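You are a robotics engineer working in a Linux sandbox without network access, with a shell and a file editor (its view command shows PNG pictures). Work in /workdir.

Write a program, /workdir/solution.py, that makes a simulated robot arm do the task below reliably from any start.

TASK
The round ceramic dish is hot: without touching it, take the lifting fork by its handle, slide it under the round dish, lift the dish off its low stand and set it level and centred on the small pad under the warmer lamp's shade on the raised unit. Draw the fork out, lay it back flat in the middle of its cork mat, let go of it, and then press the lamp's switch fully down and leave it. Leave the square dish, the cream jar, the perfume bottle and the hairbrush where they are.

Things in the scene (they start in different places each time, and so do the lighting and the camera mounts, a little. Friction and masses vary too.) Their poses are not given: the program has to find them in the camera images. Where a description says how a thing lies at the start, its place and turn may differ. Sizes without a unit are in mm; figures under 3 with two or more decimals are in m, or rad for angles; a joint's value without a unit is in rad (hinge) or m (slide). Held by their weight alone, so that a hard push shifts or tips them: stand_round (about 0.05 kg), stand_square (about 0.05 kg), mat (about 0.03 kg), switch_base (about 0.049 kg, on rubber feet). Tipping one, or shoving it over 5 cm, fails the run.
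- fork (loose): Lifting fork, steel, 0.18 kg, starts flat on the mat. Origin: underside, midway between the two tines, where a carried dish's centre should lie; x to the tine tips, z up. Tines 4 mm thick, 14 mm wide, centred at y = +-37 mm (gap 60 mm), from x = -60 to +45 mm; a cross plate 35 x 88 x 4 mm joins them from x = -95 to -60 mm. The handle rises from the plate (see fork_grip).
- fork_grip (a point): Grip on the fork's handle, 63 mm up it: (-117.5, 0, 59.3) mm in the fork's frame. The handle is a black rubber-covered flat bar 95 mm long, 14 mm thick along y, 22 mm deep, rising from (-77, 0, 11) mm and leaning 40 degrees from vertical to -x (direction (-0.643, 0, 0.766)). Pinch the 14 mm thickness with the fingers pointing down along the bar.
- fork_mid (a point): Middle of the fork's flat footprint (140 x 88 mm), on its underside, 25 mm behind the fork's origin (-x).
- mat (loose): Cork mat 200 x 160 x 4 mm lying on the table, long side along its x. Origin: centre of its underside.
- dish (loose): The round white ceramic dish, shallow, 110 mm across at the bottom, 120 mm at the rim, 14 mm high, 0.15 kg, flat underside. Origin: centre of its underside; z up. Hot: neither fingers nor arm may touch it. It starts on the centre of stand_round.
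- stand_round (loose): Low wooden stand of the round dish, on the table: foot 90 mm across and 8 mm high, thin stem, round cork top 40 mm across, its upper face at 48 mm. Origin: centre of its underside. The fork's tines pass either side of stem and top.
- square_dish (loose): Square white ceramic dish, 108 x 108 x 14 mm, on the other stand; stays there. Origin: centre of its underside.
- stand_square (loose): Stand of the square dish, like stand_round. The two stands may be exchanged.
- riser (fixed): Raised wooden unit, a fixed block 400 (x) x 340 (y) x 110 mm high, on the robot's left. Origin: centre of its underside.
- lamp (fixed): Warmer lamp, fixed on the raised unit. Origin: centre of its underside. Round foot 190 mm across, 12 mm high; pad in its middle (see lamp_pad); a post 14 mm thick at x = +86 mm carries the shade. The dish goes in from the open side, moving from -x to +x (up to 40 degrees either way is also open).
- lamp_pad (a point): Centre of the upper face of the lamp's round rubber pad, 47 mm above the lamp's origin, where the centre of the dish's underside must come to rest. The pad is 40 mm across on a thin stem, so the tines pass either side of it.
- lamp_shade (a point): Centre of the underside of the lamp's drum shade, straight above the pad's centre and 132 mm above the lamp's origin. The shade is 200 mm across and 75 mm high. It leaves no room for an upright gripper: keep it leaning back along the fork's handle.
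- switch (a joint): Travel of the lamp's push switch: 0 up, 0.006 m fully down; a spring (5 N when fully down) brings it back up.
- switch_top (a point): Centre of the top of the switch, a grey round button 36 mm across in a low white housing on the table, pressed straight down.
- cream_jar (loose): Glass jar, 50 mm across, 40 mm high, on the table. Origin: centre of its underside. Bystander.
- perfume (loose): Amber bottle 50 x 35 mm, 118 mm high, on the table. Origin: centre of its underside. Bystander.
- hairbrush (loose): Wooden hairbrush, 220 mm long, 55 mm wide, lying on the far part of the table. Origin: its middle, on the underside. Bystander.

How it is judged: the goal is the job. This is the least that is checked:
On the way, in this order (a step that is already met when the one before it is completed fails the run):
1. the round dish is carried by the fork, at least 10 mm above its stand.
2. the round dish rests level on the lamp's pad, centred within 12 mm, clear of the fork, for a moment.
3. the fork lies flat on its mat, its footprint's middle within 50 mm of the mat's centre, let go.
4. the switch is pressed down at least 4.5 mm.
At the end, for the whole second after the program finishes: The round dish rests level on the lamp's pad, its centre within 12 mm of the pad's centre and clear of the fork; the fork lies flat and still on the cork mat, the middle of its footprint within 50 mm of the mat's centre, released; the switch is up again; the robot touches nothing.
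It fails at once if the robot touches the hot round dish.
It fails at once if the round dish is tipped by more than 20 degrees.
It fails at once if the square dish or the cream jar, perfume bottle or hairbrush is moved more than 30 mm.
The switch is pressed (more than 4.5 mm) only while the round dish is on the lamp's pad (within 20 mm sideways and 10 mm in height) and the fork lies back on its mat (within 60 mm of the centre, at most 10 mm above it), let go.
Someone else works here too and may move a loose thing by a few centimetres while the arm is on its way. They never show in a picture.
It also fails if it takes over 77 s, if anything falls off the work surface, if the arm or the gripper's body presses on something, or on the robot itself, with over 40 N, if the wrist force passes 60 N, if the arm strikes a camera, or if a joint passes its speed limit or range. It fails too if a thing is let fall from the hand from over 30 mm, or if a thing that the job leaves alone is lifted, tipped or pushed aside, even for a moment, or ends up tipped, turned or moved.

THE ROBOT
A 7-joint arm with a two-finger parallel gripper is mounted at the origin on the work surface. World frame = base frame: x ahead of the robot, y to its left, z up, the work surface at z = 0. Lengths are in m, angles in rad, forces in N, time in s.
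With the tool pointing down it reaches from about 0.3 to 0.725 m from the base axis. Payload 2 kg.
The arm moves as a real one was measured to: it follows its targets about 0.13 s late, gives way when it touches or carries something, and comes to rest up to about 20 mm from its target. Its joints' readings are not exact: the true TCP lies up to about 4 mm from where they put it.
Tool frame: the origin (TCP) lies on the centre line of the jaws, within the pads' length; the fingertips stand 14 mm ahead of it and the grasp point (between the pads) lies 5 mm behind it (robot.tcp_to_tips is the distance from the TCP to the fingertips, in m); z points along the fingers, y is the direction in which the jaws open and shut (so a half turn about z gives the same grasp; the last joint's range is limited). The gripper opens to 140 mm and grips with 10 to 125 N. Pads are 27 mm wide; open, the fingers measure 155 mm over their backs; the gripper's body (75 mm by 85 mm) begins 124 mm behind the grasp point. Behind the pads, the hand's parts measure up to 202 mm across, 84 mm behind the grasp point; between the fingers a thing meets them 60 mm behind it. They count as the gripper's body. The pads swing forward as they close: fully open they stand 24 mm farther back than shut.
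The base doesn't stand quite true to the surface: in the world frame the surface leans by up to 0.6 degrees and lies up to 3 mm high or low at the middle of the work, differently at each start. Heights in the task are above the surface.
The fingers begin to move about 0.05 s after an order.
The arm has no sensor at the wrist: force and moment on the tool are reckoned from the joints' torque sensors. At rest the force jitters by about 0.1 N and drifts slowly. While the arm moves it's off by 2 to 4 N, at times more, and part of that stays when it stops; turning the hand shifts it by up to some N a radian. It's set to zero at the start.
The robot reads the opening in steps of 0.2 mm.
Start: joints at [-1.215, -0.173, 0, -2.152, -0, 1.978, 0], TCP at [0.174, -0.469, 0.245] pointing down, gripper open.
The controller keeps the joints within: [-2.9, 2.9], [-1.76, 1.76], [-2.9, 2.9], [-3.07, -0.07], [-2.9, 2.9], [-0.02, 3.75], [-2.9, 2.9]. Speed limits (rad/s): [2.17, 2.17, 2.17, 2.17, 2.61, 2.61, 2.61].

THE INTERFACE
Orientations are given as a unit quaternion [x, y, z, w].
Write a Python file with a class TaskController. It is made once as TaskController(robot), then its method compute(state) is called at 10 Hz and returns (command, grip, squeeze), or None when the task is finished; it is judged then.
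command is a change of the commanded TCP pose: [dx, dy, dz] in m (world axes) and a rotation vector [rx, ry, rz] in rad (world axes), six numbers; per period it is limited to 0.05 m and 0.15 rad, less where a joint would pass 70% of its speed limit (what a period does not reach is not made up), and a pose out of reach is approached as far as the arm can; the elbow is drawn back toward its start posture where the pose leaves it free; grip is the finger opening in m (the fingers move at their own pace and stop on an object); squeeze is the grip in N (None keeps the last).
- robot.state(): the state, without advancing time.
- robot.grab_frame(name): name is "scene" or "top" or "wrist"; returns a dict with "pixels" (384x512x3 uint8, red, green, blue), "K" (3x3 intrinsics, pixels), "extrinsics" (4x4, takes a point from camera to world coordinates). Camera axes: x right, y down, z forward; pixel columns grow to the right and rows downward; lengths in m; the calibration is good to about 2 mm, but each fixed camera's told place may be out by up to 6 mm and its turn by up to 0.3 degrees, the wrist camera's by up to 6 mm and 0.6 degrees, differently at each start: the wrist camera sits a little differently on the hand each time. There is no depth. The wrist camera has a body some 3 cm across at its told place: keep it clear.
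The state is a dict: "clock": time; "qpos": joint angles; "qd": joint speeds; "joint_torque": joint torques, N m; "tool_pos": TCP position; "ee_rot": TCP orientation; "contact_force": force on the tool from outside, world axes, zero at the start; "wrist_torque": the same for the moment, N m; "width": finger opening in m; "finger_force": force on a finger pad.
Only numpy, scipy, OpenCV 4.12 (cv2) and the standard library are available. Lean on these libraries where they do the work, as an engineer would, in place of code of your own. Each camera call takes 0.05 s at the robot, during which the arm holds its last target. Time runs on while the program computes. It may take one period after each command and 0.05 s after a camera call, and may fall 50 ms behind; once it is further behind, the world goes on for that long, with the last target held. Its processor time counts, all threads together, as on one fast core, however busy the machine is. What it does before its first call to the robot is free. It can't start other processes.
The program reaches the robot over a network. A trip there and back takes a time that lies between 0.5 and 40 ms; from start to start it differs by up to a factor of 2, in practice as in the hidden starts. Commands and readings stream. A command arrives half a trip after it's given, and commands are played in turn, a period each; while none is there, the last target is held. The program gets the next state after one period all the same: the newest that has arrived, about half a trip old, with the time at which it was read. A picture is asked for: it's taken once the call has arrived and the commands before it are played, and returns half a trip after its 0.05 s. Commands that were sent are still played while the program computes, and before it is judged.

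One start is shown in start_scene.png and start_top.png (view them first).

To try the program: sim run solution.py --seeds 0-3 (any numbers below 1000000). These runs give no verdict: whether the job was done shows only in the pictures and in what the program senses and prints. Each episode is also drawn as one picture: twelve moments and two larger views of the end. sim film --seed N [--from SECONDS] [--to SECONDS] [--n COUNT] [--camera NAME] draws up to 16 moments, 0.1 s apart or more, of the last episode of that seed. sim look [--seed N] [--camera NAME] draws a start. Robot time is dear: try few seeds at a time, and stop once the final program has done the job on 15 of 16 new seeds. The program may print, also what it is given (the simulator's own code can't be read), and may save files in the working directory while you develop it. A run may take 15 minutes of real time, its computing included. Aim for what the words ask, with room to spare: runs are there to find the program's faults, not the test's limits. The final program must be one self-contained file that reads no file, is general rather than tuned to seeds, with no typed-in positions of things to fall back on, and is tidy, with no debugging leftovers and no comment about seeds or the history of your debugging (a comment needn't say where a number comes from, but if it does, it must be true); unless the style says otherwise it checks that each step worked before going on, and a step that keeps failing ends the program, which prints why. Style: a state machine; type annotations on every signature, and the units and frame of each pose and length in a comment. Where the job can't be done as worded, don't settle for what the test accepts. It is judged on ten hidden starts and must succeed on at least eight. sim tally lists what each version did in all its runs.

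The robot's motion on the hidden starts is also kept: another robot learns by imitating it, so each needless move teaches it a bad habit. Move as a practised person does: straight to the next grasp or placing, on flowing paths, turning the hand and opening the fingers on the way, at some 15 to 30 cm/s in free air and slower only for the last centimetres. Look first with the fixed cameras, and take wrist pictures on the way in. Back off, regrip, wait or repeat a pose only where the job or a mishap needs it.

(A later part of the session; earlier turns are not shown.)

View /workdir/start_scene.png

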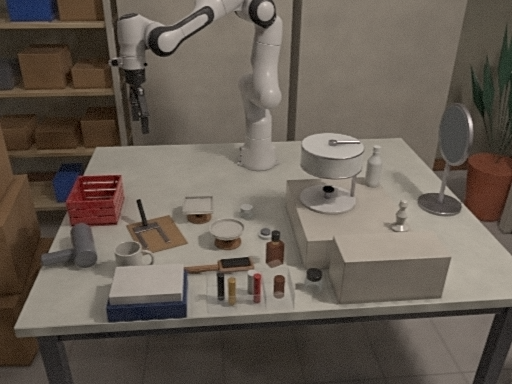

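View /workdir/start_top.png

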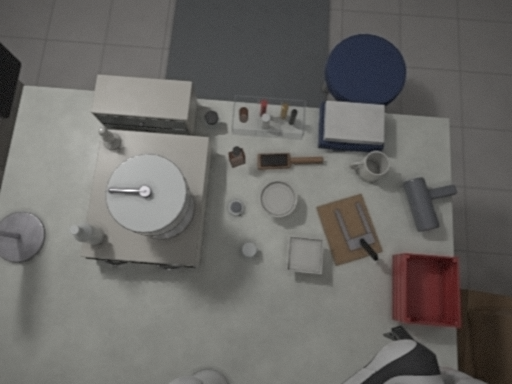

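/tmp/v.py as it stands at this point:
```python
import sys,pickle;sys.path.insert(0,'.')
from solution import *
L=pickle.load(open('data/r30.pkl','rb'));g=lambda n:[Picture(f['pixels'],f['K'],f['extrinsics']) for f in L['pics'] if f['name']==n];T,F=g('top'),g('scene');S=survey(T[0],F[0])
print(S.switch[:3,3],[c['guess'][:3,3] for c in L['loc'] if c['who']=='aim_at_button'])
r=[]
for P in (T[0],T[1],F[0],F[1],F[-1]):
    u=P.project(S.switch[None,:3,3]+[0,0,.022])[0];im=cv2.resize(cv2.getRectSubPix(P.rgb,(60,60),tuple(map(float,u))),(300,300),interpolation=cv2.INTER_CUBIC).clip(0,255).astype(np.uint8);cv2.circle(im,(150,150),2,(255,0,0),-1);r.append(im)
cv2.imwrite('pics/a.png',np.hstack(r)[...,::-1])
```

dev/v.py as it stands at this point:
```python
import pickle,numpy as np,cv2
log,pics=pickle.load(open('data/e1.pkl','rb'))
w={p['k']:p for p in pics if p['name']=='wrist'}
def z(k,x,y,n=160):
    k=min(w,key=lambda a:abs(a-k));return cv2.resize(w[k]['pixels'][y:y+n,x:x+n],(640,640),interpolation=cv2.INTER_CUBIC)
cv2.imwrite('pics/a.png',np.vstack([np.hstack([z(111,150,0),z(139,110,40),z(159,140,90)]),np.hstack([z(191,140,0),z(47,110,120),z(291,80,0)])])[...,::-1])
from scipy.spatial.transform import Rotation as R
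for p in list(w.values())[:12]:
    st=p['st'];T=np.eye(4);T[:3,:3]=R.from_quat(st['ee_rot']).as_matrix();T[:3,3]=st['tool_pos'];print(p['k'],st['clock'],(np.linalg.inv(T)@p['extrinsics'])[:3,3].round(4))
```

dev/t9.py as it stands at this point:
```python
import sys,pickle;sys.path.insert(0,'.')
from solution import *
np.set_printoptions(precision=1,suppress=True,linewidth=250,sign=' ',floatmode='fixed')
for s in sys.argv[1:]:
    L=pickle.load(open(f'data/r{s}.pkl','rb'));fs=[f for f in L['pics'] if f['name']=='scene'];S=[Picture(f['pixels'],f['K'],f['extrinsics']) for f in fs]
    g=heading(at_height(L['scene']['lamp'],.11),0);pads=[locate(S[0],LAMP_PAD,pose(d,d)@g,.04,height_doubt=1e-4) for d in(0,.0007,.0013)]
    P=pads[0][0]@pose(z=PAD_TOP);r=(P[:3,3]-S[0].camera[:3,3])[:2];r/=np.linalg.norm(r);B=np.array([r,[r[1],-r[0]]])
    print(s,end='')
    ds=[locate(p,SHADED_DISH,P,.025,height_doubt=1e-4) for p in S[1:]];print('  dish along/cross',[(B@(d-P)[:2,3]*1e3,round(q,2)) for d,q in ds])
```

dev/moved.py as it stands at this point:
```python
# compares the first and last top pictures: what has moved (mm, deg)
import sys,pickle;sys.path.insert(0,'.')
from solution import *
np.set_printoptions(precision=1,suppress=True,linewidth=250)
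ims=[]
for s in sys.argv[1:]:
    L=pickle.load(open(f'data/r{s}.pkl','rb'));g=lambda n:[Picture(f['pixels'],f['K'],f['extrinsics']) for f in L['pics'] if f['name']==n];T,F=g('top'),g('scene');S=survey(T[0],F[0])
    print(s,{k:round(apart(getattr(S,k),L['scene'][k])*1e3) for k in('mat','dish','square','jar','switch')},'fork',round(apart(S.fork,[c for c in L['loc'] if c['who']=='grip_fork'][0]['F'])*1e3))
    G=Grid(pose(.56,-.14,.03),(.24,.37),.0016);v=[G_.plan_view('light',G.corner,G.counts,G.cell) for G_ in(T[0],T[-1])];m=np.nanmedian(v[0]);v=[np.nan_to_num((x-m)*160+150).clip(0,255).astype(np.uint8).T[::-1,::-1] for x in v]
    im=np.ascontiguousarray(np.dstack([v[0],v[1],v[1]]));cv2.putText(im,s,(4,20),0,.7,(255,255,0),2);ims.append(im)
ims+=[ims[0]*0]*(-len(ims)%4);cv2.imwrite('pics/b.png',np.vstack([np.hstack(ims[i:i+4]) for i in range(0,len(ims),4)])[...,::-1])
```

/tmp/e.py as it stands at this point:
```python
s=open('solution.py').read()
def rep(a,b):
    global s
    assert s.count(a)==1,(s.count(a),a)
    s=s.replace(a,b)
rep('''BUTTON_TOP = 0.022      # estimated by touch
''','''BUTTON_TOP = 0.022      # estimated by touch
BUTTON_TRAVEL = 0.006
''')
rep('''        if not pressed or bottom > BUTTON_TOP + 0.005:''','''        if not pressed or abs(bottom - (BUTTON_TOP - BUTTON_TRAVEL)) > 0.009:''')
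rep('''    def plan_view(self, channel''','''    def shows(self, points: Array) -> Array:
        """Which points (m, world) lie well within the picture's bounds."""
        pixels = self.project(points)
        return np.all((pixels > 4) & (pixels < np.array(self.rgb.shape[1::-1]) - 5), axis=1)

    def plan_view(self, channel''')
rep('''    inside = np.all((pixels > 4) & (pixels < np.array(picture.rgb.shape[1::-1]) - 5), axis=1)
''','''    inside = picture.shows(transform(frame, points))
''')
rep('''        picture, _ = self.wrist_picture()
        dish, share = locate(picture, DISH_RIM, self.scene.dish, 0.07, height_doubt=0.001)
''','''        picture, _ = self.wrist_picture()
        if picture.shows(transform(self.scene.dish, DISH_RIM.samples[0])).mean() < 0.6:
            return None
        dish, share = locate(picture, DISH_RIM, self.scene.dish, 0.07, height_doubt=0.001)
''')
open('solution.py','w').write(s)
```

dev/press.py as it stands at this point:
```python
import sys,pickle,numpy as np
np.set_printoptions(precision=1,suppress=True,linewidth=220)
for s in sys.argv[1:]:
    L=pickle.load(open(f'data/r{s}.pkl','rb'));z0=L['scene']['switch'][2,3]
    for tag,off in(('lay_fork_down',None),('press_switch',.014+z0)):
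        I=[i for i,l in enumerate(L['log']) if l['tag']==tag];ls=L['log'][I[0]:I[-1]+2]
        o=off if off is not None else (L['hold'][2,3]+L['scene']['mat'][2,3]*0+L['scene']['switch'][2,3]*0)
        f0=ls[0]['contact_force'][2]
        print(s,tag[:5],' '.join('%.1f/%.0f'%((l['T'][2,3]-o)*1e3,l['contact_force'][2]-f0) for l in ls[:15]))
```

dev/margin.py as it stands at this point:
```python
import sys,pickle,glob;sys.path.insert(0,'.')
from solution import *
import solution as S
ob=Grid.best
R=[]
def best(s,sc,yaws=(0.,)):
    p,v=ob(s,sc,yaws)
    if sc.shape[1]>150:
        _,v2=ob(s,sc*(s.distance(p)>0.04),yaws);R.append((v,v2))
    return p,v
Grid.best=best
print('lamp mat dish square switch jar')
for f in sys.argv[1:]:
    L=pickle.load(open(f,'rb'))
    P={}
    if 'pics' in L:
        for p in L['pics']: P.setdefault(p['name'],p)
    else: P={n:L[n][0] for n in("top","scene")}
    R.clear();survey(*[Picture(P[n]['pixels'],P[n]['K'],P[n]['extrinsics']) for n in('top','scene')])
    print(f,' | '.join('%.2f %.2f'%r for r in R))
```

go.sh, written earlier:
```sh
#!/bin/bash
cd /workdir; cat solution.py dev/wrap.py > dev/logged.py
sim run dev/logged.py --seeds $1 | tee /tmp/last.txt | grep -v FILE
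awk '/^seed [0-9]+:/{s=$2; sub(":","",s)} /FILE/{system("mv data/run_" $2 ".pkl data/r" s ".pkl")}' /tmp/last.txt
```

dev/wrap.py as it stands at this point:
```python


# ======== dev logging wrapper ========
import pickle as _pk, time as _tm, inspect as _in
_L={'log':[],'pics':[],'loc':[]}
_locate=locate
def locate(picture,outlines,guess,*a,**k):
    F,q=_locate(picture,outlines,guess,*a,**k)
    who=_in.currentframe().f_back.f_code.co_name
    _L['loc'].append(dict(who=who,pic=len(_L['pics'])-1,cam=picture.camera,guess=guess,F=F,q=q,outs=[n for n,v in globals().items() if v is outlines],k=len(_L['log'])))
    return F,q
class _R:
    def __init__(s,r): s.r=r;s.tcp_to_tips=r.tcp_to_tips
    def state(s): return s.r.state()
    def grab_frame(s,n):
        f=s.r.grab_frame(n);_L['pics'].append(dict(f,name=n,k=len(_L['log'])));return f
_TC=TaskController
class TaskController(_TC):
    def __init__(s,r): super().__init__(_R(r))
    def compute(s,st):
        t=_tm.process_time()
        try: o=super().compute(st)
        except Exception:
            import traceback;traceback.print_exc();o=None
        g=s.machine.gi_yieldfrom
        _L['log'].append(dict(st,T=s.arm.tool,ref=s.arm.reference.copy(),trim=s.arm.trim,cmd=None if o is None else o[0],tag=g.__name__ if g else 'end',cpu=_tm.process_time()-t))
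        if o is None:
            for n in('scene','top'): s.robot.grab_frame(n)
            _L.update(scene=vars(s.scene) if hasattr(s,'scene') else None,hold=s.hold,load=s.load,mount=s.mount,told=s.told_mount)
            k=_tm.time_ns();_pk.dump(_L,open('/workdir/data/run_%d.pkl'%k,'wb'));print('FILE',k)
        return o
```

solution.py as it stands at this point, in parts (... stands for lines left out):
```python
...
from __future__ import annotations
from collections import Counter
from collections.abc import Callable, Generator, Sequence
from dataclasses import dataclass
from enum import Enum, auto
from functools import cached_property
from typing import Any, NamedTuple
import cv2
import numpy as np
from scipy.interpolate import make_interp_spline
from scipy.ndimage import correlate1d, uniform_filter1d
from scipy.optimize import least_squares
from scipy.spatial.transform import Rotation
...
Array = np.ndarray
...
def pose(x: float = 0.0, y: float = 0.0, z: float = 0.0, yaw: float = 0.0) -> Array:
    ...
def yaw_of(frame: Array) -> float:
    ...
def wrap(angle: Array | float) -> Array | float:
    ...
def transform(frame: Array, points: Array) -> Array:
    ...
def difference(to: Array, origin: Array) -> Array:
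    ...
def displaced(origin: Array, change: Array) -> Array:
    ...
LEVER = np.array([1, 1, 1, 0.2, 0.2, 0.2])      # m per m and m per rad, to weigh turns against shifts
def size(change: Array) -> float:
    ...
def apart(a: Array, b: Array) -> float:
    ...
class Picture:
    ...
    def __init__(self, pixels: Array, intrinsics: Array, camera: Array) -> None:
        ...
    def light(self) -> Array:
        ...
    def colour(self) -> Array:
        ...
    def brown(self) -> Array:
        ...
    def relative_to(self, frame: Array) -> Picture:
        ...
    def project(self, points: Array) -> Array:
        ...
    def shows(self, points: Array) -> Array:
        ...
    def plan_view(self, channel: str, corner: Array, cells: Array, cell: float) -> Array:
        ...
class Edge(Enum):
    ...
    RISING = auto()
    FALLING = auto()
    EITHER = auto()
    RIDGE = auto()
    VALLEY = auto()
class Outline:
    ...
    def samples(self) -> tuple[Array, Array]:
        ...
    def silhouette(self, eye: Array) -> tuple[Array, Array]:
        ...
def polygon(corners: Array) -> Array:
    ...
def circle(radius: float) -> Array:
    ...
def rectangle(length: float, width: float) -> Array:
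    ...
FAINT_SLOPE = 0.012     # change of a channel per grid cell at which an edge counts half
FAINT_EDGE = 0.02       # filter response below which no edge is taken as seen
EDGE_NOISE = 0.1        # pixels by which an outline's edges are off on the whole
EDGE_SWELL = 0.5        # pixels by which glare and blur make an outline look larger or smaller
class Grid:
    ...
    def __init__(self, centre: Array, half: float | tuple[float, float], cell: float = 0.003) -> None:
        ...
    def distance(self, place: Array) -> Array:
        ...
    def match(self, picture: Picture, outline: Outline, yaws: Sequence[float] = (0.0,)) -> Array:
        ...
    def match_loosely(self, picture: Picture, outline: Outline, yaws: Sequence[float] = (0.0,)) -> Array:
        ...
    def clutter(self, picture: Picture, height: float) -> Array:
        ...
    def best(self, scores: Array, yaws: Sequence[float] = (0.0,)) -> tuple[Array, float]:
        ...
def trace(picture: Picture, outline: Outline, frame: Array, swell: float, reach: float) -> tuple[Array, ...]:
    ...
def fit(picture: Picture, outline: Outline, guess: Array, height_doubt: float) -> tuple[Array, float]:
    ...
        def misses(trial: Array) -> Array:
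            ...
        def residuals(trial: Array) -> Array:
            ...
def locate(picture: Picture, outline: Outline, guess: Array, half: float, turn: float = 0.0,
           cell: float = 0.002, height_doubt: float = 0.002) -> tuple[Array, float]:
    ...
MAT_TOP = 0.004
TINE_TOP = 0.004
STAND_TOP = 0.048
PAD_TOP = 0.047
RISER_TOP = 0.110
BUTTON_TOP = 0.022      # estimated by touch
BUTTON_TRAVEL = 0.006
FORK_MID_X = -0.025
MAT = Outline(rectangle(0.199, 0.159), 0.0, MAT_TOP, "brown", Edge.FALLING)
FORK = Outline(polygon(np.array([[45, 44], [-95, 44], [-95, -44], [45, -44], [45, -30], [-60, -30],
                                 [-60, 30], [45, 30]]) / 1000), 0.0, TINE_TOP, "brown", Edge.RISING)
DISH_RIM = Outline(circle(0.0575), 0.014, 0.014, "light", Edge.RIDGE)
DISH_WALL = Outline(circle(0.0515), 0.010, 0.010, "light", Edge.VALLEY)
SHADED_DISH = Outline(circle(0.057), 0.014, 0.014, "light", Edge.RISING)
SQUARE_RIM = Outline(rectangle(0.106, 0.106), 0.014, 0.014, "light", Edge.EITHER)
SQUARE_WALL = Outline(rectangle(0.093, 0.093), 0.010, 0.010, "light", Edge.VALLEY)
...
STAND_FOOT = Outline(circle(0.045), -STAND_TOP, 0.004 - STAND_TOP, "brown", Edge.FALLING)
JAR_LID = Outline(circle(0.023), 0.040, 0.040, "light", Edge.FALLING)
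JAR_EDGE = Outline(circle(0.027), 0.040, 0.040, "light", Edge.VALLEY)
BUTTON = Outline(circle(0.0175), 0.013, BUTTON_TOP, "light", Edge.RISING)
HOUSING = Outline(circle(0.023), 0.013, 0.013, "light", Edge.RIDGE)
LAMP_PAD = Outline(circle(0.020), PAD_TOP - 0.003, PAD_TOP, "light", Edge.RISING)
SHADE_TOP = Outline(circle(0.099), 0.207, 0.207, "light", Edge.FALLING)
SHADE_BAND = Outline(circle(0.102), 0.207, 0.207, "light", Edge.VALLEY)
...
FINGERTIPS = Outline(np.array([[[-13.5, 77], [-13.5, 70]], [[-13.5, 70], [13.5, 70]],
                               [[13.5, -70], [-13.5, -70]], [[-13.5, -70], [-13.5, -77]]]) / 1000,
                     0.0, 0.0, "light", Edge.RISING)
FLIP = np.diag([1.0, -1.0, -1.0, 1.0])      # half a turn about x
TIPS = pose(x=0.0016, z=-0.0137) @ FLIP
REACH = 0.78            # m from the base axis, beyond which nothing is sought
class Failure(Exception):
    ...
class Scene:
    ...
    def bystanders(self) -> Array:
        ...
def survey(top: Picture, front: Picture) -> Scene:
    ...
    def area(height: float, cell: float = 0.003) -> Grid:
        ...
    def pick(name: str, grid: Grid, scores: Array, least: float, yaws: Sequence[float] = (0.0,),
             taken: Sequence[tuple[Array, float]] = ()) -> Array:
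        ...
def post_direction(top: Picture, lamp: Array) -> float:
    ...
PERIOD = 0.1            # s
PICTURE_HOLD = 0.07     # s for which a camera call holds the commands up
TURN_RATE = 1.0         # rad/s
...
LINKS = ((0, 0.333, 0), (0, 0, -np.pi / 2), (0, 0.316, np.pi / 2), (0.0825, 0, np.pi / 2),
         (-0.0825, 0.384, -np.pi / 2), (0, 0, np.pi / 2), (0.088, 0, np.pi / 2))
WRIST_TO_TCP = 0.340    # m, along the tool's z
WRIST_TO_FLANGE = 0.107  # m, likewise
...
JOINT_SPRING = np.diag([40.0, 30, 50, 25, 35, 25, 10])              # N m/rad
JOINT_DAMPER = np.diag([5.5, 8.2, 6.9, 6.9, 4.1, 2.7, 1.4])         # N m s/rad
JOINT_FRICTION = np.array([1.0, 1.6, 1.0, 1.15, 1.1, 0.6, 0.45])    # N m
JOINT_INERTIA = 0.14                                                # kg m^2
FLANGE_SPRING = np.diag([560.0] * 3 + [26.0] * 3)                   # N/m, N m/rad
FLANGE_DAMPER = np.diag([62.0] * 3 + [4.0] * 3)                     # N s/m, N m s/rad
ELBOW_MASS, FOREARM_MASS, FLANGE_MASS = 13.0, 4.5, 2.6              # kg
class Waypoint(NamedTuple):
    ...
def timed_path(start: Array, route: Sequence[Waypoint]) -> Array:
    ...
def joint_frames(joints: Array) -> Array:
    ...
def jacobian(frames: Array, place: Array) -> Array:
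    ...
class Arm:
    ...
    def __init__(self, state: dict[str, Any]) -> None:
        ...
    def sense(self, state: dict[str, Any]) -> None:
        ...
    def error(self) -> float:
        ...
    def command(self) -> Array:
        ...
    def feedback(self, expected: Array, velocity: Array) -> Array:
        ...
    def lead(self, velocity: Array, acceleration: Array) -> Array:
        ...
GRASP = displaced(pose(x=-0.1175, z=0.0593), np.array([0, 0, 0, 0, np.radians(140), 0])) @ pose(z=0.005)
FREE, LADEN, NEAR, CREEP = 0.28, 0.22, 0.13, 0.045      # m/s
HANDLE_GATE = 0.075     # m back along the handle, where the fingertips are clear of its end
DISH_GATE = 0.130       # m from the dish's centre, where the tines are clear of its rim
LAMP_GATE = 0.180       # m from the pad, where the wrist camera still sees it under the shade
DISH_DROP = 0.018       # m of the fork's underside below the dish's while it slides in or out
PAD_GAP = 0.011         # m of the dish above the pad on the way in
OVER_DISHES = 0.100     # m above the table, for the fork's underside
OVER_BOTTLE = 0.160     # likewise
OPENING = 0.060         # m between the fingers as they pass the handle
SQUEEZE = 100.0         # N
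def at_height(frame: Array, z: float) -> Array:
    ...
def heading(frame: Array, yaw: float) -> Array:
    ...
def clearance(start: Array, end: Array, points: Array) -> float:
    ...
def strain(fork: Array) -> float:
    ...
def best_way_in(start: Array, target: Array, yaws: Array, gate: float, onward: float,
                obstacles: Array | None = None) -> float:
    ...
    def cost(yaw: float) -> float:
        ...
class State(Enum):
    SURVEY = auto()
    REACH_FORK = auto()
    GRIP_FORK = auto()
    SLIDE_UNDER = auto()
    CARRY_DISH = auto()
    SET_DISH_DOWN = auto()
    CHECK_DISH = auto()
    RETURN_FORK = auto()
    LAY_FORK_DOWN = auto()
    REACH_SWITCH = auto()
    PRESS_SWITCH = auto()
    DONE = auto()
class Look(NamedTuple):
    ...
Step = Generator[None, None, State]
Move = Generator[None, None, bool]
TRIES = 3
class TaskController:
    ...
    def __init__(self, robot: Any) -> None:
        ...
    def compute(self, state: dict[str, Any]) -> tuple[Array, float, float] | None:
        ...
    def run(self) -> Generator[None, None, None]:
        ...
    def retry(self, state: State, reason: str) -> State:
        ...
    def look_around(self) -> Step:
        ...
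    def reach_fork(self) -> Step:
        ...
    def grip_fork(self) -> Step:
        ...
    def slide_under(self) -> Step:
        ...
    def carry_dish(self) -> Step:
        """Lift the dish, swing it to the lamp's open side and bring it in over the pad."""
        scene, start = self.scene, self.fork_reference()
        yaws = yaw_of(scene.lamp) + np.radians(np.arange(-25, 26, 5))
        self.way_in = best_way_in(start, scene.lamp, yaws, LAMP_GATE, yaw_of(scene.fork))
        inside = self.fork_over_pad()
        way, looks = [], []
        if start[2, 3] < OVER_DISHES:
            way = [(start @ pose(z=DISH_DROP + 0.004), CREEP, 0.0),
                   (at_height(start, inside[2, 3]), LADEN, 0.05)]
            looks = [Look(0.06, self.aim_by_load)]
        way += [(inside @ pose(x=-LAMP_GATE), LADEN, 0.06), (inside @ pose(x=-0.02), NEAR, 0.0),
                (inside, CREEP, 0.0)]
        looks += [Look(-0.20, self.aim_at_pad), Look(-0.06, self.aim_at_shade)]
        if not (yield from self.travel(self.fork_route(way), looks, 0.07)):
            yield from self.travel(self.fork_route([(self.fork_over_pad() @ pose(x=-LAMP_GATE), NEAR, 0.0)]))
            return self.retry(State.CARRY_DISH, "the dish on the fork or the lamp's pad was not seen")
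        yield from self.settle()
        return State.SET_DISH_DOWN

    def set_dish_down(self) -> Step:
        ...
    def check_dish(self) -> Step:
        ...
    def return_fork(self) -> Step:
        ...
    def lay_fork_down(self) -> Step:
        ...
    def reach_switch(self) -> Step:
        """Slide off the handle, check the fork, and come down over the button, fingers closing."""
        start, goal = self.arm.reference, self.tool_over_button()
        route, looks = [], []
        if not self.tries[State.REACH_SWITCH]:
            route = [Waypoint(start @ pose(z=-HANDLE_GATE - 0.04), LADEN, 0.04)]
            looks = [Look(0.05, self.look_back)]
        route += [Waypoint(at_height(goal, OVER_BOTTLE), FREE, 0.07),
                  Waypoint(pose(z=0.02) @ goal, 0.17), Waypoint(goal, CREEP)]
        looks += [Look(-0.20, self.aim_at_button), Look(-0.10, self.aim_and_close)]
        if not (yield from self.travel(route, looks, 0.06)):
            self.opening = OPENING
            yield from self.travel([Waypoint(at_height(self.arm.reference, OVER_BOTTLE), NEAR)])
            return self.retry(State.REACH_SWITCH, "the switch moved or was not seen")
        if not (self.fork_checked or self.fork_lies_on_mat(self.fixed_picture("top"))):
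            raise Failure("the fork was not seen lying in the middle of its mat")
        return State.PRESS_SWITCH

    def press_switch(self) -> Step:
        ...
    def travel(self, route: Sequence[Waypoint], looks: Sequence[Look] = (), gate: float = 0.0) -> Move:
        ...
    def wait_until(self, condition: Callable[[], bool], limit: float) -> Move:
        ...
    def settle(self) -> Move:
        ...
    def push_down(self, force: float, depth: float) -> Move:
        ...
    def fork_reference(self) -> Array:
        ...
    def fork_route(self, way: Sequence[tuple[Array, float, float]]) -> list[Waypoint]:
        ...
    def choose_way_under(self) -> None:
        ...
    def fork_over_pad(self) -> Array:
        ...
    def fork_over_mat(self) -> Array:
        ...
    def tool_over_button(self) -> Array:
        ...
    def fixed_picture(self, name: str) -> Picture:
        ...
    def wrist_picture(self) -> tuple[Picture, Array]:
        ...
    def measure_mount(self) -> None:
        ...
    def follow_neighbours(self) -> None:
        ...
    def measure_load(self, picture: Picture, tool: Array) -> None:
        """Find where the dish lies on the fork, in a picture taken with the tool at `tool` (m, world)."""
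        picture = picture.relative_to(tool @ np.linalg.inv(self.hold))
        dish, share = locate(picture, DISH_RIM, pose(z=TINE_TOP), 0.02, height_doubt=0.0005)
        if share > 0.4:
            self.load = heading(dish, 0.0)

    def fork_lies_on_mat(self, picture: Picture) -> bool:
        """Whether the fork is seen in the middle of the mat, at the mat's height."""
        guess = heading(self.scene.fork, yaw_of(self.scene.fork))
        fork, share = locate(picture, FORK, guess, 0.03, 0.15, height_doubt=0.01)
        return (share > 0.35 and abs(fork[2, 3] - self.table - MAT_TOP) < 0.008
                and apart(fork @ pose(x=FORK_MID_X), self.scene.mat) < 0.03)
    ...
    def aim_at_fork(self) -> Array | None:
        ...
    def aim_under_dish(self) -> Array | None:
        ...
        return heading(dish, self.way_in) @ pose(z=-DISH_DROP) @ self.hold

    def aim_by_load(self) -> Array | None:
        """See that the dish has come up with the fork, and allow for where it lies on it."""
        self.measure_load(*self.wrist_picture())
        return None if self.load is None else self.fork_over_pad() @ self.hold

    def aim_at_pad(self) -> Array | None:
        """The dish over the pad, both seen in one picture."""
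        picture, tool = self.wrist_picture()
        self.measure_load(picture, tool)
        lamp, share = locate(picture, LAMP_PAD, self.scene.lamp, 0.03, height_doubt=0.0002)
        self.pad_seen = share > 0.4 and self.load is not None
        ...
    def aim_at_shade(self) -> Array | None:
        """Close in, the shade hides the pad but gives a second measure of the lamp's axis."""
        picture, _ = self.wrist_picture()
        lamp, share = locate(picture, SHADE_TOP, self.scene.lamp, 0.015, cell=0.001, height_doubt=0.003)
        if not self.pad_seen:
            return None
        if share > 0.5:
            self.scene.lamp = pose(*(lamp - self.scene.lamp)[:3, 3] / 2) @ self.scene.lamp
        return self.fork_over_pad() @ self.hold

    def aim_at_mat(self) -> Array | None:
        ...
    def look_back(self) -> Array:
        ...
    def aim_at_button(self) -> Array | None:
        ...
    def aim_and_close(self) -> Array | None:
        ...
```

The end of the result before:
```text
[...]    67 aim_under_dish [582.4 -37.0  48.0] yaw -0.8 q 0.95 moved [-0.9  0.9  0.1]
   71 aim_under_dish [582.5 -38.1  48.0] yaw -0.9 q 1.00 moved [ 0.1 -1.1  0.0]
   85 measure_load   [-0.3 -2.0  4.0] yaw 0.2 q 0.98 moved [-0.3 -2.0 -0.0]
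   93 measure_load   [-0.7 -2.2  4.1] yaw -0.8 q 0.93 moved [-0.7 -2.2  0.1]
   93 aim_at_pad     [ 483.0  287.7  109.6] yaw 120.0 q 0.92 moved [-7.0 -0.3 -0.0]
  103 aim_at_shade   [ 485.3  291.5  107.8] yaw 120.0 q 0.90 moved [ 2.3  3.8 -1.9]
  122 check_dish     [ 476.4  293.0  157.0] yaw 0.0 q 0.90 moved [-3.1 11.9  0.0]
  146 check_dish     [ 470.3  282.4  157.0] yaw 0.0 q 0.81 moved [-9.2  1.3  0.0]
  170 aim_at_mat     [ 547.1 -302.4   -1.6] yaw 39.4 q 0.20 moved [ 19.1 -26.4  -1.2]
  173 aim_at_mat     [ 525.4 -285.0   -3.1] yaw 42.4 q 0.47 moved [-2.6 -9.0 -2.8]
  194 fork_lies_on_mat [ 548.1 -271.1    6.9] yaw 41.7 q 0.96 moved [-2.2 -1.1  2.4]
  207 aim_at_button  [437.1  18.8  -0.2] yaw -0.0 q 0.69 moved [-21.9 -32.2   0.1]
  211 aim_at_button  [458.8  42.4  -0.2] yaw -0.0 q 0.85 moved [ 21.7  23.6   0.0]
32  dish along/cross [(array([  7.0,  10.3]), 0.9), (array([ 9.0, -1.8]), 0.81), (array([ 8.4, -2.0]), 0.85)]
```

```bash
cd /workdir && cat > /tmp/v.py <<'EOF'
import sys,pickle;sys.path.insert(0,'.')
from solution import *
rows=[]
for s in sys.argv[1:]:
    L=pickle.load(open(f'data/r{s}.pkl','rb'));g=lambda n:[Picture(f['pixels'],f['K'],f['extrinsics']) for f in L['pics'] if f['name']==n];F=g('scene');pad=L['scene']['pad_from_front'];print(F[0].camera[:3,3],F[0].intrinsics[0,0])
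    r=[];u=F[0].project(pad[None,:3,3])[0];k=7
    for P,ov in ((F[0],0),(F[-1],0),(F[-1],1)):
        im=cv2.resize(cv2.getRectSubPix(P.rgb*1.4,(70,56),tuple(map(float,u))),None,fx=k,fy=k,interpolation=cv2.INTER_CUBIC).clip(0,255).astype(np.uint8)
        if ov:
            for o in(Outline(circle(.06),.014,.014,'',0),Outline(circle(.055),0,0,'',0)):
                for p in P.project(transform(pad,o.samples[0][::3])): cv2.circle(im,tuple(np.rint((p-u)*k+[35*k-.5,28*k-.5]).astype(int)),1,(255,0,0),-1)
        r.append(im)
    rows.append(np.hstack(r))
cv2.imwrite('pics/a.png',np.vstack(rows)[...,::-1])
EOF
python3 /tmp/v.py 30 31 32
```

View /workdir/pics/a.png

```text
[ 1.95099619 -0.24501948  0.9425725 ] 490.76299662096005
[ 1.95567646 -0.25175867  0.95760251] 490.76299662096005
[ 1.98312269 -0.24151223  0.95074198] 490.76299662096005
```

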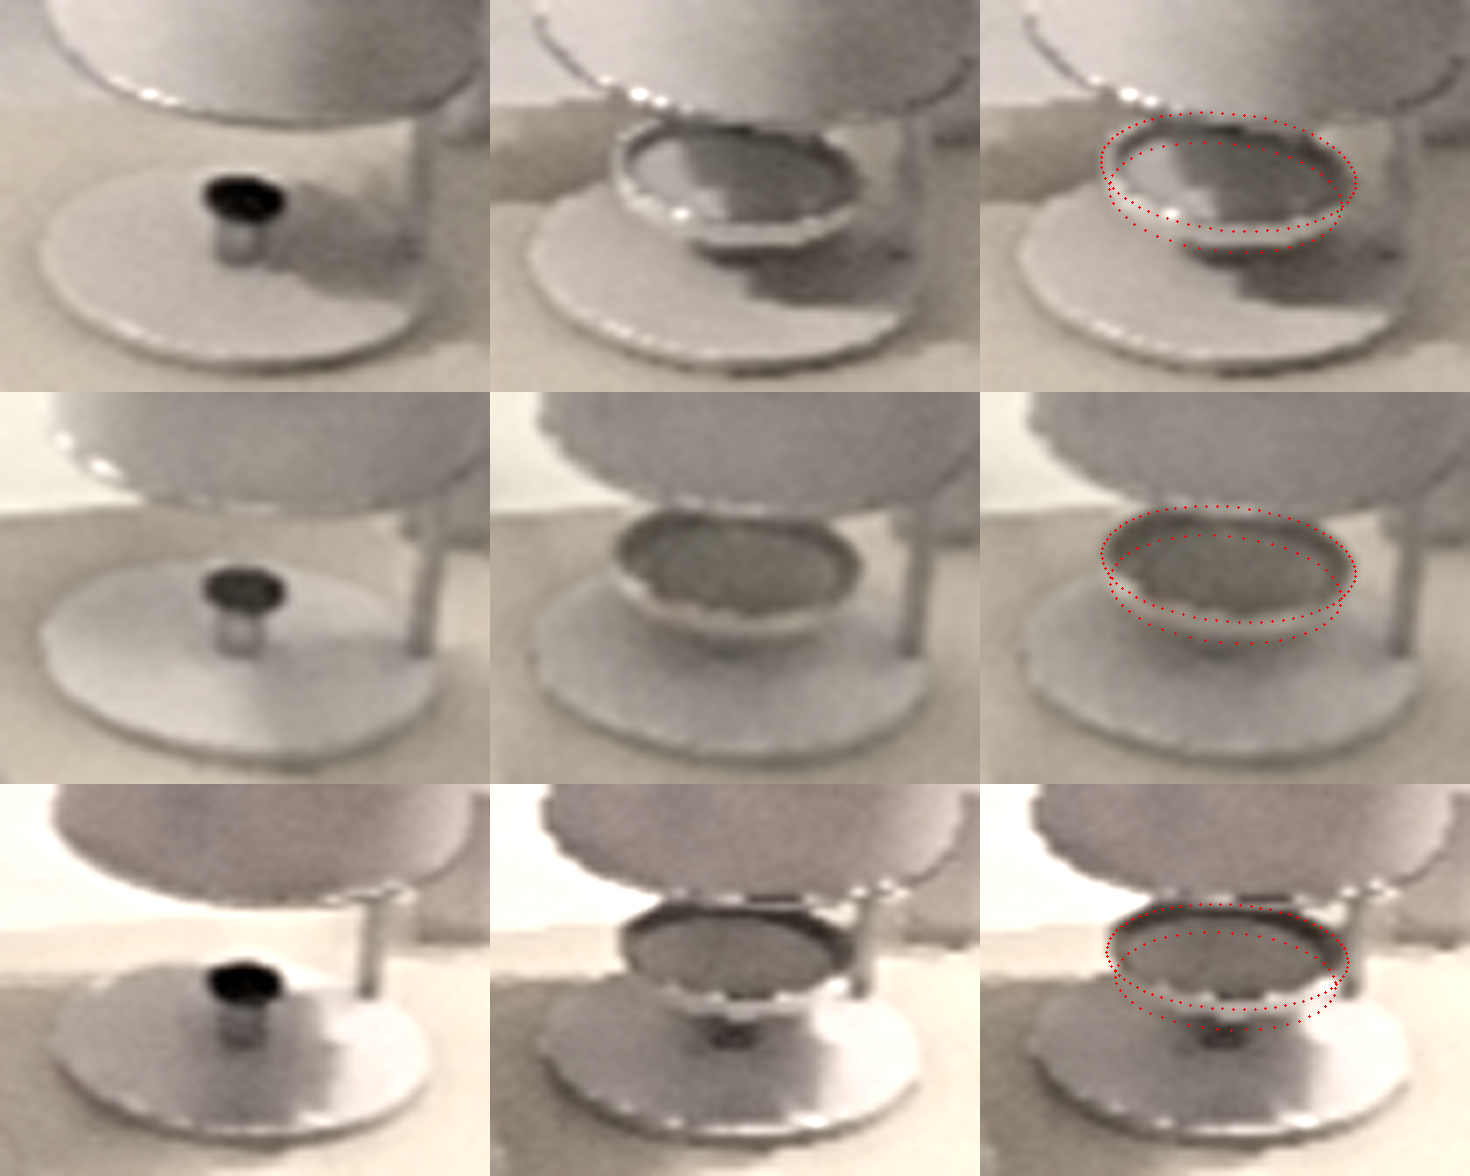

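```bash
cd /workdir && python3 - <<'EOF'
s=open('dev/wrap.py').read()
s=s.replace('''        t=_tm.process_time()
''','''        t=_tm.process_time()
        if _L['log'] and _L['log'][-1]['tag']=='return_fork' and 'back' not in _L and apart(s.arm.tool@np.linalg.inv(s.hold),s.scene.lamp)>.135:
            p,tool=s.wrist_picture();_L['back']=(len(_L['pics'])-1,p.camera)
''')
open('dev/wrap.py','w').write(s)
EOF
cat > dev/back.py <<'EOF'
import sys,pickle;sys.path.insert(0,'.')
from solution import *
np.set_printoptions(precision=1,suppress=True,linewidth=250,sign=' ',floatmode='fixed')
ims=[];FOOT=Outline(circle(.095),0.0,.012,'light',Edge.EITHER)
for s in sys.argv[1:]:
    L=pickle.load(open(f'data/r{s}.pkl','rb'));i,cam=L['back'];f=L['pics'][i];P=Picture(f['pixels'],f['K'],cam)
    c=[c for c in L['loc'] if c['who']=='aim_at_pad'][-1];pad=heading(c['F'],0)@pose(z=PAD_TOP);f=L['pics'][c['pic']];Q=Picture(f['pixels'],f['K'],c['cam'])
    d,q=locate(P,DISH_RIM,pad,.02,cell=.001,height_doubt=.0002)
    print(s,'dish-pad',(d-pad)[:3,3]*1e3,'q %.2f'%q,'viewpoint shift',(cam-c['cam'])[:3,3]*1e3)
    for X,ov in((Q,0),(P,1)):
        im=X.rgb.astype(np.uint8).copy()
        for u in X.project(transform(d,DISH_RIM.samples[0][::4]) if ov else transform(pad,circle(.02)[::4,0]@np.eye(2,3))): cv2.circle(im,tuple(np.rint(u).astype(int)),1,(255,0,0),-1)
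        cv2.putText(im,s,(150,20),0,.7,(255,255,0),2);ims.append(im[:260,130:450])
ims+=[ims[0]*0]*(-len(ims)%6);cv2.imwrite('pics/a.png',np.vstack([np.hstack(ims[i:i+6]) for i in range(0,len(ims),6)])[...,::-1])
EOF
dev/go.sh 33-35; python3 dev/back.py 33 34 35;python3 dev/t9.py 33 34 35; python3 dev/moved.py 33 34 35;python3 dev/rep.py x 33 34 35
```

View /workdir/pics/a.png

```text
seed 33: ran (23.75 s, 0.82 s of it while the program computed)
  peaks (forces smoothed over 0.04 s; joint_speed as a share of its limit): {'wrist_N': 15.34, 'joint_speed': 0.36}
  printed:
    Done: the dish is on the pad, the fork on its mat, and the switch was pressed.
seed 34: ran (24.18 s, 0.83 s of it while the program computed)
  peaks (forces smoothed over 0.04 s; joint_speed as a share of its limit): {'wrist_N': 13.62, 'joint_speed': 0.4}
  printed:
    Done: the dish is on the pad, the fork on its mat, and the switch was pressed.
seed 35: ran (23.86 s, 0.76 s of it while the program computed)
  peaks (forces smoothed over 0.04 s; joint_speed as a share of its limit): {'wrist_N': 15.38, 'joint_speed': 0.38}
  printed:
    Done: the dish is on the pad, the fork on its mat, and the switch was pressed.
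seed 33 drawn, picture: /workdir/pics/film_39_33.png
seed 34 drawn, picture: /workdir/pics/film_39_34.png
seed 35 drawn, picture: /workdir/pics/film_39_35.png
3 run
33 dish-pad [ 7.8 -1.3 -0.0] q 0.52 viewpoint shift [ -7.8  23.6 -11.7]
34 dish-pad [ 0.1 -0.6 -0.0] q 0.56 viewpoint shift [22.7 33.5 -8.2]
35 dish-pad [ 5.9 -0.1  0.0] q 0.49 viewpoint shift [ -9.2  26.5 -11.7]
33  dish along/cross [(array([-3.1,  4.1]), 0.86), (array([-3.2,  4.5]), 0.87)]
34  dish along/cross [(array([ 3.1,  0.9]), 0.74), (array([ 1.1, -0.2]), 0.89)]
35  dish along/cross [(array([-1.1,  4.8]), 0.99), (array([-0.9,  4.4]), 1.0)]
33 {'mat': 3, 'dish': 3, 'square': 0, 'jar': 0, 'switch': 4} fork 7
34 {'mat': 8, 'dish': 8, 'square': 0, 'jar': 0, 'switch': 6} fork 8
35 {'mat': 5, 'dish': 5, 'square': 0, 'jar': 0, 'switch': 10} fork 8
== seed 33 mount [ 6.6  0.7 -1.9] hold [ 1.3 -0.5 -1.5] [ 0.1  0.1  0.2] cpu max 0.09
  off-path max mm @end time: reach_for 4.6@3.8 grip_fork 2.7@4.2 slide_und 3.3@6.8 carry_dis 4.3@10.9 set_dish_ 4.2@12.1 return_fo 4.8@16.0 lay_fork_ 4.3@16.8 reach_swi 6.6@20.4 press_swi 4.3@22.2 end 0.1@22.3
== seed 34 mount [-2.7 -1.3 -1.0] hold [-0.4 -0.1 -1.0] [ 0.2  0.1  0.4] cpu max 0.07
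  off-path max mm @end time: reach_for 3.4@3.9 grip_fork 2.6@4.3 slide_und 3.1@7.2 carry_dis 4.5@11.1 set_dish_ 2.9@12.2 return_fo 4.9@16.3 lay_fork_ 4.4@17.1 reach_swi 9.3@20.8 press_swi 6.2@22.6 end 1.0@22.7
== seed 35 mount [-2.5  0.9 -4.7] hold [-0.5 -0.6 -1.1] [ 0.1  0.1  0.0] cpu max 0.08
  off-path max mm @end time: reach_for 4.1@4.0 grip_fork 1.5@4.4 slide_und 5.6@7.3 carry_dis 5.0@11.6 set_dish_ 2.9@12.8 return_fo 4.7@16.6 lay_fork_ 3.4@17.2 reach_swi 7.2@20.6 press_swi 5.0@22.3 end 0.8@22.4
```

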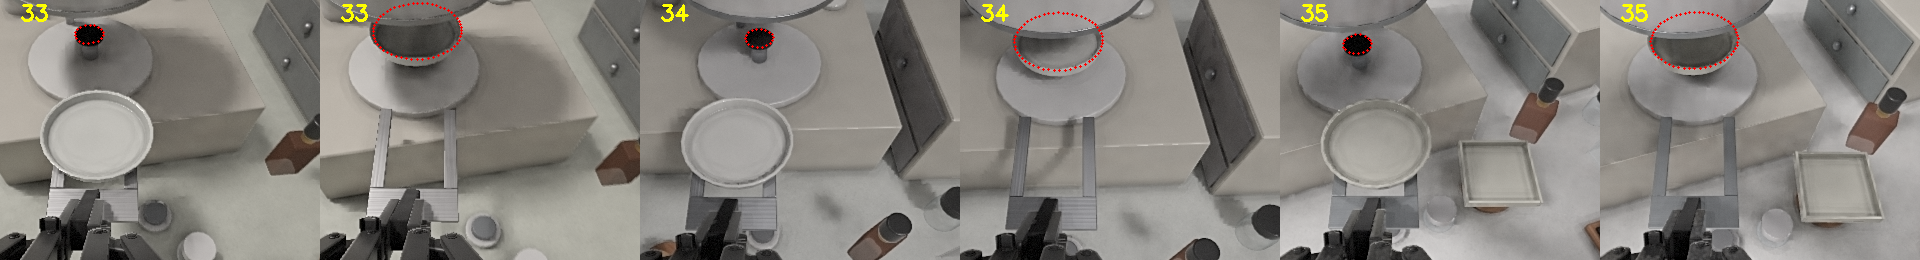

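```bash
cd /workdir && cat > dev/dec.py <<'EOF'
import sys,pickle;sys.path.insert(0,'.')
from solution import *
np.set_printoptions(precision=1,suppress=True,linewidth=250,sign=' ',floatmode='fixed')
for s in sys.argv[1:]:
    L=pickle.load(open(f'data/r{s}.pkl','rb'));c=[c for c in L['loc'] if c['who']=='aim_at_pad'][-1];sh=[c for c in L['loc'] if c['who']=='aim_at_shade'][-1]
    ls=[l for l in L['log'] if l['tag']=='set_dish_down'];Dk=[l['T']@np.linalg.inv(L['hold'])@L['load'] for l in ls];yaw=yaw_of(Dk[0]);Fi=np.linalg.inv(heading(c['F'],yaw))
    print(s,'yaw %.0f'%np.degrees(yaw),'shade-pad (fork axes)',(Fi@sh['F'])[:3,3]*1e3,'q %.2f'%sh['q'],'goal',(Fi@L['scene']['lamp'])[:3,3]*1e3,'padq %.2f'%c['q'],'loads',[c['F'][:2,3]*1e3 for c in L['loc'] if c['who']=='measure_load'])
    print('    kin dish',' '.join(str((Fi@d)[:3,3]*1e3-[0,0,47]) for d in Dk))
    if 'back' in L:
        i,cam=L['back'];f=L['pics'][i];P=Picture(f['pixels'],f['K'],cam);pad=heading(c['F'],0)@pose(z=PAD_TOP)
        for o in(DISH_RIM,SHADED_DISH):
            d,q=locate(P,o,pad,.02,cell=.001,height_doubt=.0002);print('    seen',(Fi@d)[:2,3]*1e3,'%.2f'%q,end='')
        FOOT=Outline(circle(.095),0.0,.012,'light',Edge.FALLING);f=L['pics'][c['pic']];Q=Picture(f['pixels'],f['K'],c['cam'])
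        print('  foot before/after',[((Fi@(r:=locate(X,FOOT,c['F'],.015,cell=.001,height_doubt=.0002))[0])[:2,3]*1e3,round(r[1],2)) for X in(Q,P)])
EOF
python3 dev/dec.py 14 17 30 31 33 34 35
```

```text
14 yaw 86 shade-pad (fork axes) [ 4.2 -2.8 -3.4] q 0.98 goal [ 2.1 -1.4 -1.7] padq 1.00 loads [array([ 0.6,  1.1]), array([ 0.4,  1.6])]
    kin dish [ 0.0  0.9  7.5] [ 0.6  1.2  7.5] [ 0.1  0.9  7.5] [-0.4  0.0  7.6] [ 0.6 -1.4  7.1] [ 2.2 -2.6  5.0] [ 3.4 -3.0  1.4] [ 3.8 -2.9 -2.4] [ 5.0 -3.4 -3.2] [ 5.1 -4.0 -3.7] [ 4.2 -3.9 -5.6] [ 3.6 -3.2 -7.9]
17 yaw 95 shade-pad (fork axes) [-6.7  0.1  0.4] q 0.91 goal [-3.3  0.0  0.2] padq 0.83 loads [array([-0.8, -1.7]), array([-0.7, -1.9])]
    kin dish [-4.6  0.8 10.3] [-5.0  0.7 10.2] [-5.8  0.5 10.1] [-6.3  0.5 10.0] [-6.1  0.5  8.7] [-5.5  0.7  5.7] [-3.8  1.0  3.0] [-2.1  0.7  1.8] [-2.3  0.1 -0.6] [-3.2 -0.2 -3.9] [-3.6 -0.1 -7.1] [-3.5  0.3 -9.9]
30 yaw 80 shade-pad (fork axes) [ 0.0 -3.5 -3.6] q 0.74 goal [ 0.0 -1.7 -1.8] padq 0.76 loads [array([-1.1, -0.6]), array([-0.6, -0.5])]
    kin dish [-1.6 -1.0  9.6] [-1.6 -1.1  9.9] [-2.2 -1.5 10.0] [-2.5 -1.9  8.7] [-2.4 -2.6  5.3] [-1.0 -2.7  1.4] [ 0.4 -2.3 -2.3] [ 1.9 -2.4 -3.4] [ 2.1 -3.1 -3.8] [ 1.4 -3.6 -5.3] [ 0.8 -3.3 -7.8] [  0.7  -2.5 -10.5]
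31 yaw 90 shade-pad (fork axes) [-0.1  3.2 -0.3] q 0.60 goal [-0.0  1.6 -0.2] padq 0.93 loads [array([ 0.8, -2.0]), array([ 0.8, -1.7])]
    kin dish [-1.6  1.6  9.2] [-2.2  1.5  8.7] [-3.2  1.0  8.3] [-3.8  0.7  8.0] [-2.6  0.7  7.8] [-0.8  1.0  6.2] [ 0.2  1.9  3.2] [ 0.5  2.6  0.4] [ 1.1  2.3 -0.7] [ 0.9  1.5 -2.6] [ 0.3  1.1 -5.6] [ 0.0  1.3 -8.6]
33 yaw 80 shade-pad (fork axes) [-3.3 -5.5 -1.6] q 0.95 goal [-1.7 -2.7 -0.8] padq 0.94 loads [array([-0.9, -1.3]), array([-1.0, -1.8])]
    kin dish [-2.5 -3.3 13.1] [-1.1 -3.3 13.7] [-0.3 -3.7 14.0] [-0.4 -5.4 12.4] [-0.1 -6.8  8.9] [ 1.1 -6.6  5.1] [ 2.4 -5.7  1.8] [ 2.9 -5.3 -0.9] [ 2.9 -5.4 -2.1] [ 2.4 -5.9 -3.1] [ 1.4 -5.6 -5.4] [ 0.6 -4.8 -8.2]
    seen [ 0.1 -7.9] 0.52    seen [ 3.7 -4.2] 0.59  foot before/after [(array([ 2.6,  2.1]), 0.47), (array([-1.2,  1.0]), 0.44)]
34 yaw 89 shade-pad (fork axes) [-0.7 -1.1 -0.9] q 1.00 goal [-0.4 -0.5 -0.5] padq 0.94 loads [array([-0.1, -2.6]), array([-0.1, -2.7])]
    kin dish [ 0.4 -0.4  9.0] [-0.7 -0.8  8.5] [-2.4 -1.6  8.0] [-3.5 -1.9  7.5] [-2.6 -1.3  7.0] [-0.7 -0.5  5.5] [ 0.3  0.3  2.7] [ 1.2  0.6  0.9] [ 1.8  0.0  0.7] [ 1.2 -0.8 -1.0] [ 0.5 -1.1 -4.0] [ 0.2 -0.9 -7.3]
    seen [-0.6 -0.1] 0.56    seen [ 2.3  2.3] 0.47  foot before/after [(array([ 2.7,  0.0]), 0.69), (array([ 2.2, -0.1]), 0.58)]
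35 yaw 73 shade-pad (fork axes) [-3.7 -4.3  0.8] q 0.74 goal [-1.9 -2.2  0.4] padq 0.99 loads [array([-1.6, -0.3]), array([-1.5, -0.7])]
    kin dish [-2.6 -2.0 12.6] [-1.5 -2.2 13.7] [-1.2 -2.6 14.6] [-1.6 -4.3 13.4] [-1.6 -5.7  9.8] [-0.6 -5.3  5.5] [ 0.6 -3.9  1.8] [ 1.3 -3.5  0.3] [ 0.9 -4.2 -0.9] [ 0.1 -4.5 -3.1] [-0.3 -4.1 -5.9] [-0.2 -3.3 -8.5]
    seen [ 1.7 -5.6] 0.49    seen [ 3.2 -5.0] 0.51  foot before/after [(array([ 2.2,  1.9]), 0.52), (array([ 1.4,  1.5]), 0.53)]
```

```bash
cd /workdir && cat > /tmp/e.py <<'EOF'
s=open('solution.py').read()
def rep(a,b):
    global s
    assert s.count(a)==1,(s.count(a),a)
    s=s.replace(a,b)
rep('''"""Close in, the shade hides the pad but gives a second measure of the lamp's axis."""''','''"""Close in, the shade hides the pad but gives a second measure of how far ahead it lies."""''')
rep('''            self.scene.lamp = pose(*(lamp - self.scene.lamp)[:3, 3] / 2) @ self.scene.lamp
''','''            ahead, _, up = transform(np.linalg.inv(heading(self.scene.lamp, self.way_in)), lamp[:3, 3]) / 2
            self.scene.lamp = pose(*transform(pose(yaw=self.way_in), np.array([ahead, 0, up]))) @ self.scene.lamp
''')
rep('''            ahead, _, up = transform(np.linalg.inv(heading(self.scene.lamp, self.way_in)), lamp[:3, 3]) / 2
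            self.scene.lamp = pose(*transform(pose(yaw=self.way_in), np.array([ahead, 0, up]))) @ self.scene.lamp
''','''            half = (lamp - self.scene.lamp)[:3, 3] / 2          # m, world
            sideways = pose(yaw=self.way_in)[:3, 1]
            self.scene.lamp = pose(*half - sideways * (sideways @ half)) @ self.scene.lamp
''')
open('solution.py','w').write(s)
EOF
python3 /tmp/e.py; awk 'length>110' solution.py; md5sum solution.py
cat > dev/all.sh <<'EOF'
#!/bin/bash
cd /workdir; dev/go.sh $1-$2 | grep -v -e printed: -e drawn; S=$(seq $1 $2)
python3 dev/back.py $S; python3 dev/t9.py $S; python3 dev/moved.py $S; python3 dev/rep.py x $S | grep off; python3 dev/press.py $S | grep press; python3 dev/margin.py $(for s in $S; do echo data/r$s.pkl; done)
python3 - $S <<'PY'
import sys,pickle;sys.path.insert(0,'.')
from solution import *
for s in sys.argv[1:]:
    L=pickle.load(open(f'data/r{s}.pkl','rb'));c=[c for c in L['loc'] if c['who']=='fork_lies_on_mat']
    print(s,'fork off mat %.0f mm'%(1e3*apart(c[-1]['F']@pose(x=FORK_MID_X),L['scene']['mat'])) if c else '-',' '.join('%s:%.2f'%(c['who'].split('_')[-1][:4],c['q']) for c in L['loc'][4:]))
PY
EOF
chmod +x dev/all.sh; dev/all.sh 100 103
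```

```text
3247488c21c12a61f9c647569c4dfe0c  solution.py
seed 100: ran (23.67 s, 0.72 s of it while the program computed)
  peaks (forces smoothed over 0.04 s; joint_speed as a share of its limit): {'wrist_N': 16.81, 'joint_speed': 0.42}
    Done: the dish is on the pad, the fork on its mat, and the switch was pressed.
seed 101: ran (24.92 s, 0.77 s of it while the program computed)
  peaks (forces smoothed over 0.04 s; joint_speed as a share of its limit): {'wrist_N': 17.05, 'joint_speed': 0.49}
    Done: the dish is on the pad, the fork on its mat, and the switch was pressed.
seed 102: ran (33.32 s, 0.77 s of it while the program computed)
  peaks (forces smoothed over 0.04 s; joint_speed as a share of its limit): {'wrist_N': 6.87, 'joint_speed': 0.54}
    Trying REACH_SWITCH again: the button did not go down to its stop.
    Trying REACH_SWITCH again: the button did not go down to its stop.
    Stopped in PRESS_SWITCH: the button did not go down to its stop (3 tries).
seed 103: ran (34.19 s, 0.74 s of it while the program computed)
  peaks (forces smoothed over 0.04 s; joint_speed as a share of its limit): {'wrist_N': 10.85, 'joint_speed': 0.4}
    Trying REACH_SWITCH again: the button did not go down to its stop.
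    Trying REACH_SWITCH again: the button did not go down to its stop.
    Stopped in PRESS_SWITCH: the button did not go down to its stop (3 tries).
4 run
100 dish-pad [-2.2 -4.4 -0.0] q 0.45 viewpoint shift [ -9.8  44.7 -10.0]
101 dish-pad [ 0.3 -0.9  0.0] q 0.50 viewpoint shift [  5.4  28.6 -13.1]
102 dish-pad [ 2.6 -0.3 -0.0] q 0.46 viewpoint shift [-22.0   8.6  -3.8]
103 dish-pad [ 0.5  0.1  0.0] q 0.59 viewpoint shift [ -6.5  17.5 -10.0]
100  dish along/cross [(array([ 2.0,  1.9]), 0.91), (array([ 1.8,  1.8]), 0.92)]
101  dish along/cross [(array([ 1.2, -3.7]), 0.86), (array([ 1.1, -3.3]), 0.97)]
102  dish along/cross [(array([ 2.2,  1.6]), 0.78), (array([  1.7,  16.7]), 0.56)]
103  dish along/cross [(array([ 0.2,  0.2]), 0.89), (array([-0.2,  0.2]), 0.9)]
100 {'mat': 8, 'dish': 9, 'square': 0, 'jar': 0, 'switch': 8} fork 15
101 {'mat': 4, 'dish': 4, 'square': 0, 'jar': 0, 'switch': 3} fork 4
102 {'mat': 7, 'dish': 10, 'square': 0, 'jar': 0, 'switch': 66} fork 10
103 {'mat': 10, 'dish': 13, 'square': 0, 'jar': 0, 'switch': 79} fork 9
  off-path max mm @end time: reach_for 5.3@3.7 grip_fork 1.4@4.1 slide_und 2.6@6.4 carry_dis 4.4@10.7 set_dish_ 2.1@11.9 return_fo 3.9@15.9 lay_fork_ 4.1@16.6 reach_swi 7.7@20.2 press_swi 4.8@22.1 end 0.3@22.2
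  off-path max mm @end time: reach_for 2.6@3.7 grip_fork 2.0@4.0 slide_und 4.3@6.9 carry_dis 3.9@11.5 set_dish_ 2.6@12.7 return_fo 3.8@16.9 lay_fork_ 3.7@17.6 reach_swi 7.1@21.5 press_swi 4.1@23.4 end 0.8@23.5
  off-path max mm @end time: reach_for 4.0@3.8 grip_fork 2.4@4.1 slide_und 2.6@6.9 carry_dis 5.2@10.8 set_dish_ 2.6@12.0 return_fo 4.7@15.9 lay_fork_ 2.8@16.5 reach_swi 7.1@29.4 press_swi 4.4@31.8 end 0.5@31.9
  off-path max mm @end time: reach_for 3.3@3.9 grip_fork 1.8@4.3 slide_und 4.1@6.9 carry_dis 5.4@11.4 set_dish_ 1.6@12.6 return_fo 4.4@16.8 lay_fork_ 4.0@17.6 reach_swi 12.6@30.2 press_swi 4.6@32.6 end 0.8@32.8
100 press 28.2/0 27.6/0 25.9/1 23.0/1 20.0/3 18.3/3 17.4/4 16.3/4 14.7/5 14.4/16 14.5/13 14.6/7 15.1/4 18.7/2 24.9/-0
101 press 28.2/0 27.1/0 25.2/0 22.5/0 19.7/1 17.1/2 15.6/3 14.5/4 13.2/5 12.0/17 12.0/15 12.2/6 13.2/4 17.9/1 24.9/-1
102 press 29.7/0 29.2/0 27.3/0 24.1/1 20.5/0 17.4/1 14.9/1 12.7/0 10.5/1 8.1/1 5.5/0 2.8/0 2.2/0 1.7/9 1.7/6
103 press 28.7/0 27.8/-0 25.9/-1 23.0/-1 19.9/-1 17.0/-0 14.6/-1 12.3/-0 9.9/-0 7.5/0 5.2/1 3.1/0 0.9/1 -1.1/2 -1.2/9
lamp mat dish square switch jar
data/r100.pkl 1.85 0.88 | 0.95 0.49 | 1.71 0.71 | 1.60 0.91 | 1.73 1.34 | 1.75 1.03
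data/r101.pkl 1.91 0.72 | 0.96 0.47 | 1.64 0.65 | 1.56 0.73 | 1.91 1.38 | 1.81 1.00
data/r102.pkl 1.67 0.73 | 0.93 0.51 | 1.49 0.60 | 1.29 0.84 | 1.70 1.53 | 1.77 1.27
data/r103.pkl 1.52 0.80 | 0.95 0.52 | 1.38 0.60 | 1.44 0.96 | 1.68 1.52 | 1.16 1.10
100 fork off mat 4 mm fork:0.94 fork:0.93 fork:0.92 fork:0.85 dish:0.99 dish:0.98 dish:0.94 load:0.97 load:0.98 pad:0.88 shad:0.53 dish:0.91 mat:0.51 mat:0.69 mat:0.90 butt:0.68 butt:0.60
101 fork off mat 4 mm fork:0.94 fork:0.92 fork:0.86 fork:0.89 dish:0.91 dish:1.00 dish:0.97 dish:0.80 load:0.83 load:0.93 pad:0.92 shad:0.92 dish:0.83 mat:0.57 mat:0.71 mat:0.94 butt:0.93 butt:0.89
102 fork off mat 4 mm fork:0.96 fork:0.94 fork:0.91 fork:0.91 dish:1.00 dish:0.98 dish:1.00 dish:0.98 load:0.96 load:0.99 pad:0.93 shad:0.97 dish:0.78 mat:0.57 mat:0.69 mat:0.94 butt:0.43 butt:0.51 butt:0.40 butt:0.44 butt:0.36 butt:0.51
103 fork off mat 4 mm fork:0.91 fork:0.91 fork:0.93 fork:0.89 dish:1.00 dish:1.00 dish:0.97 load:0.96 load:1.00 pad:1.00 shad:0.94 dish:0.90 mat:0.62 mat:0.54 mat:0.90 butt:0.50 butt:0.40 butt:0.40 butt:0.42 butt:0.46 butt:0.35
```

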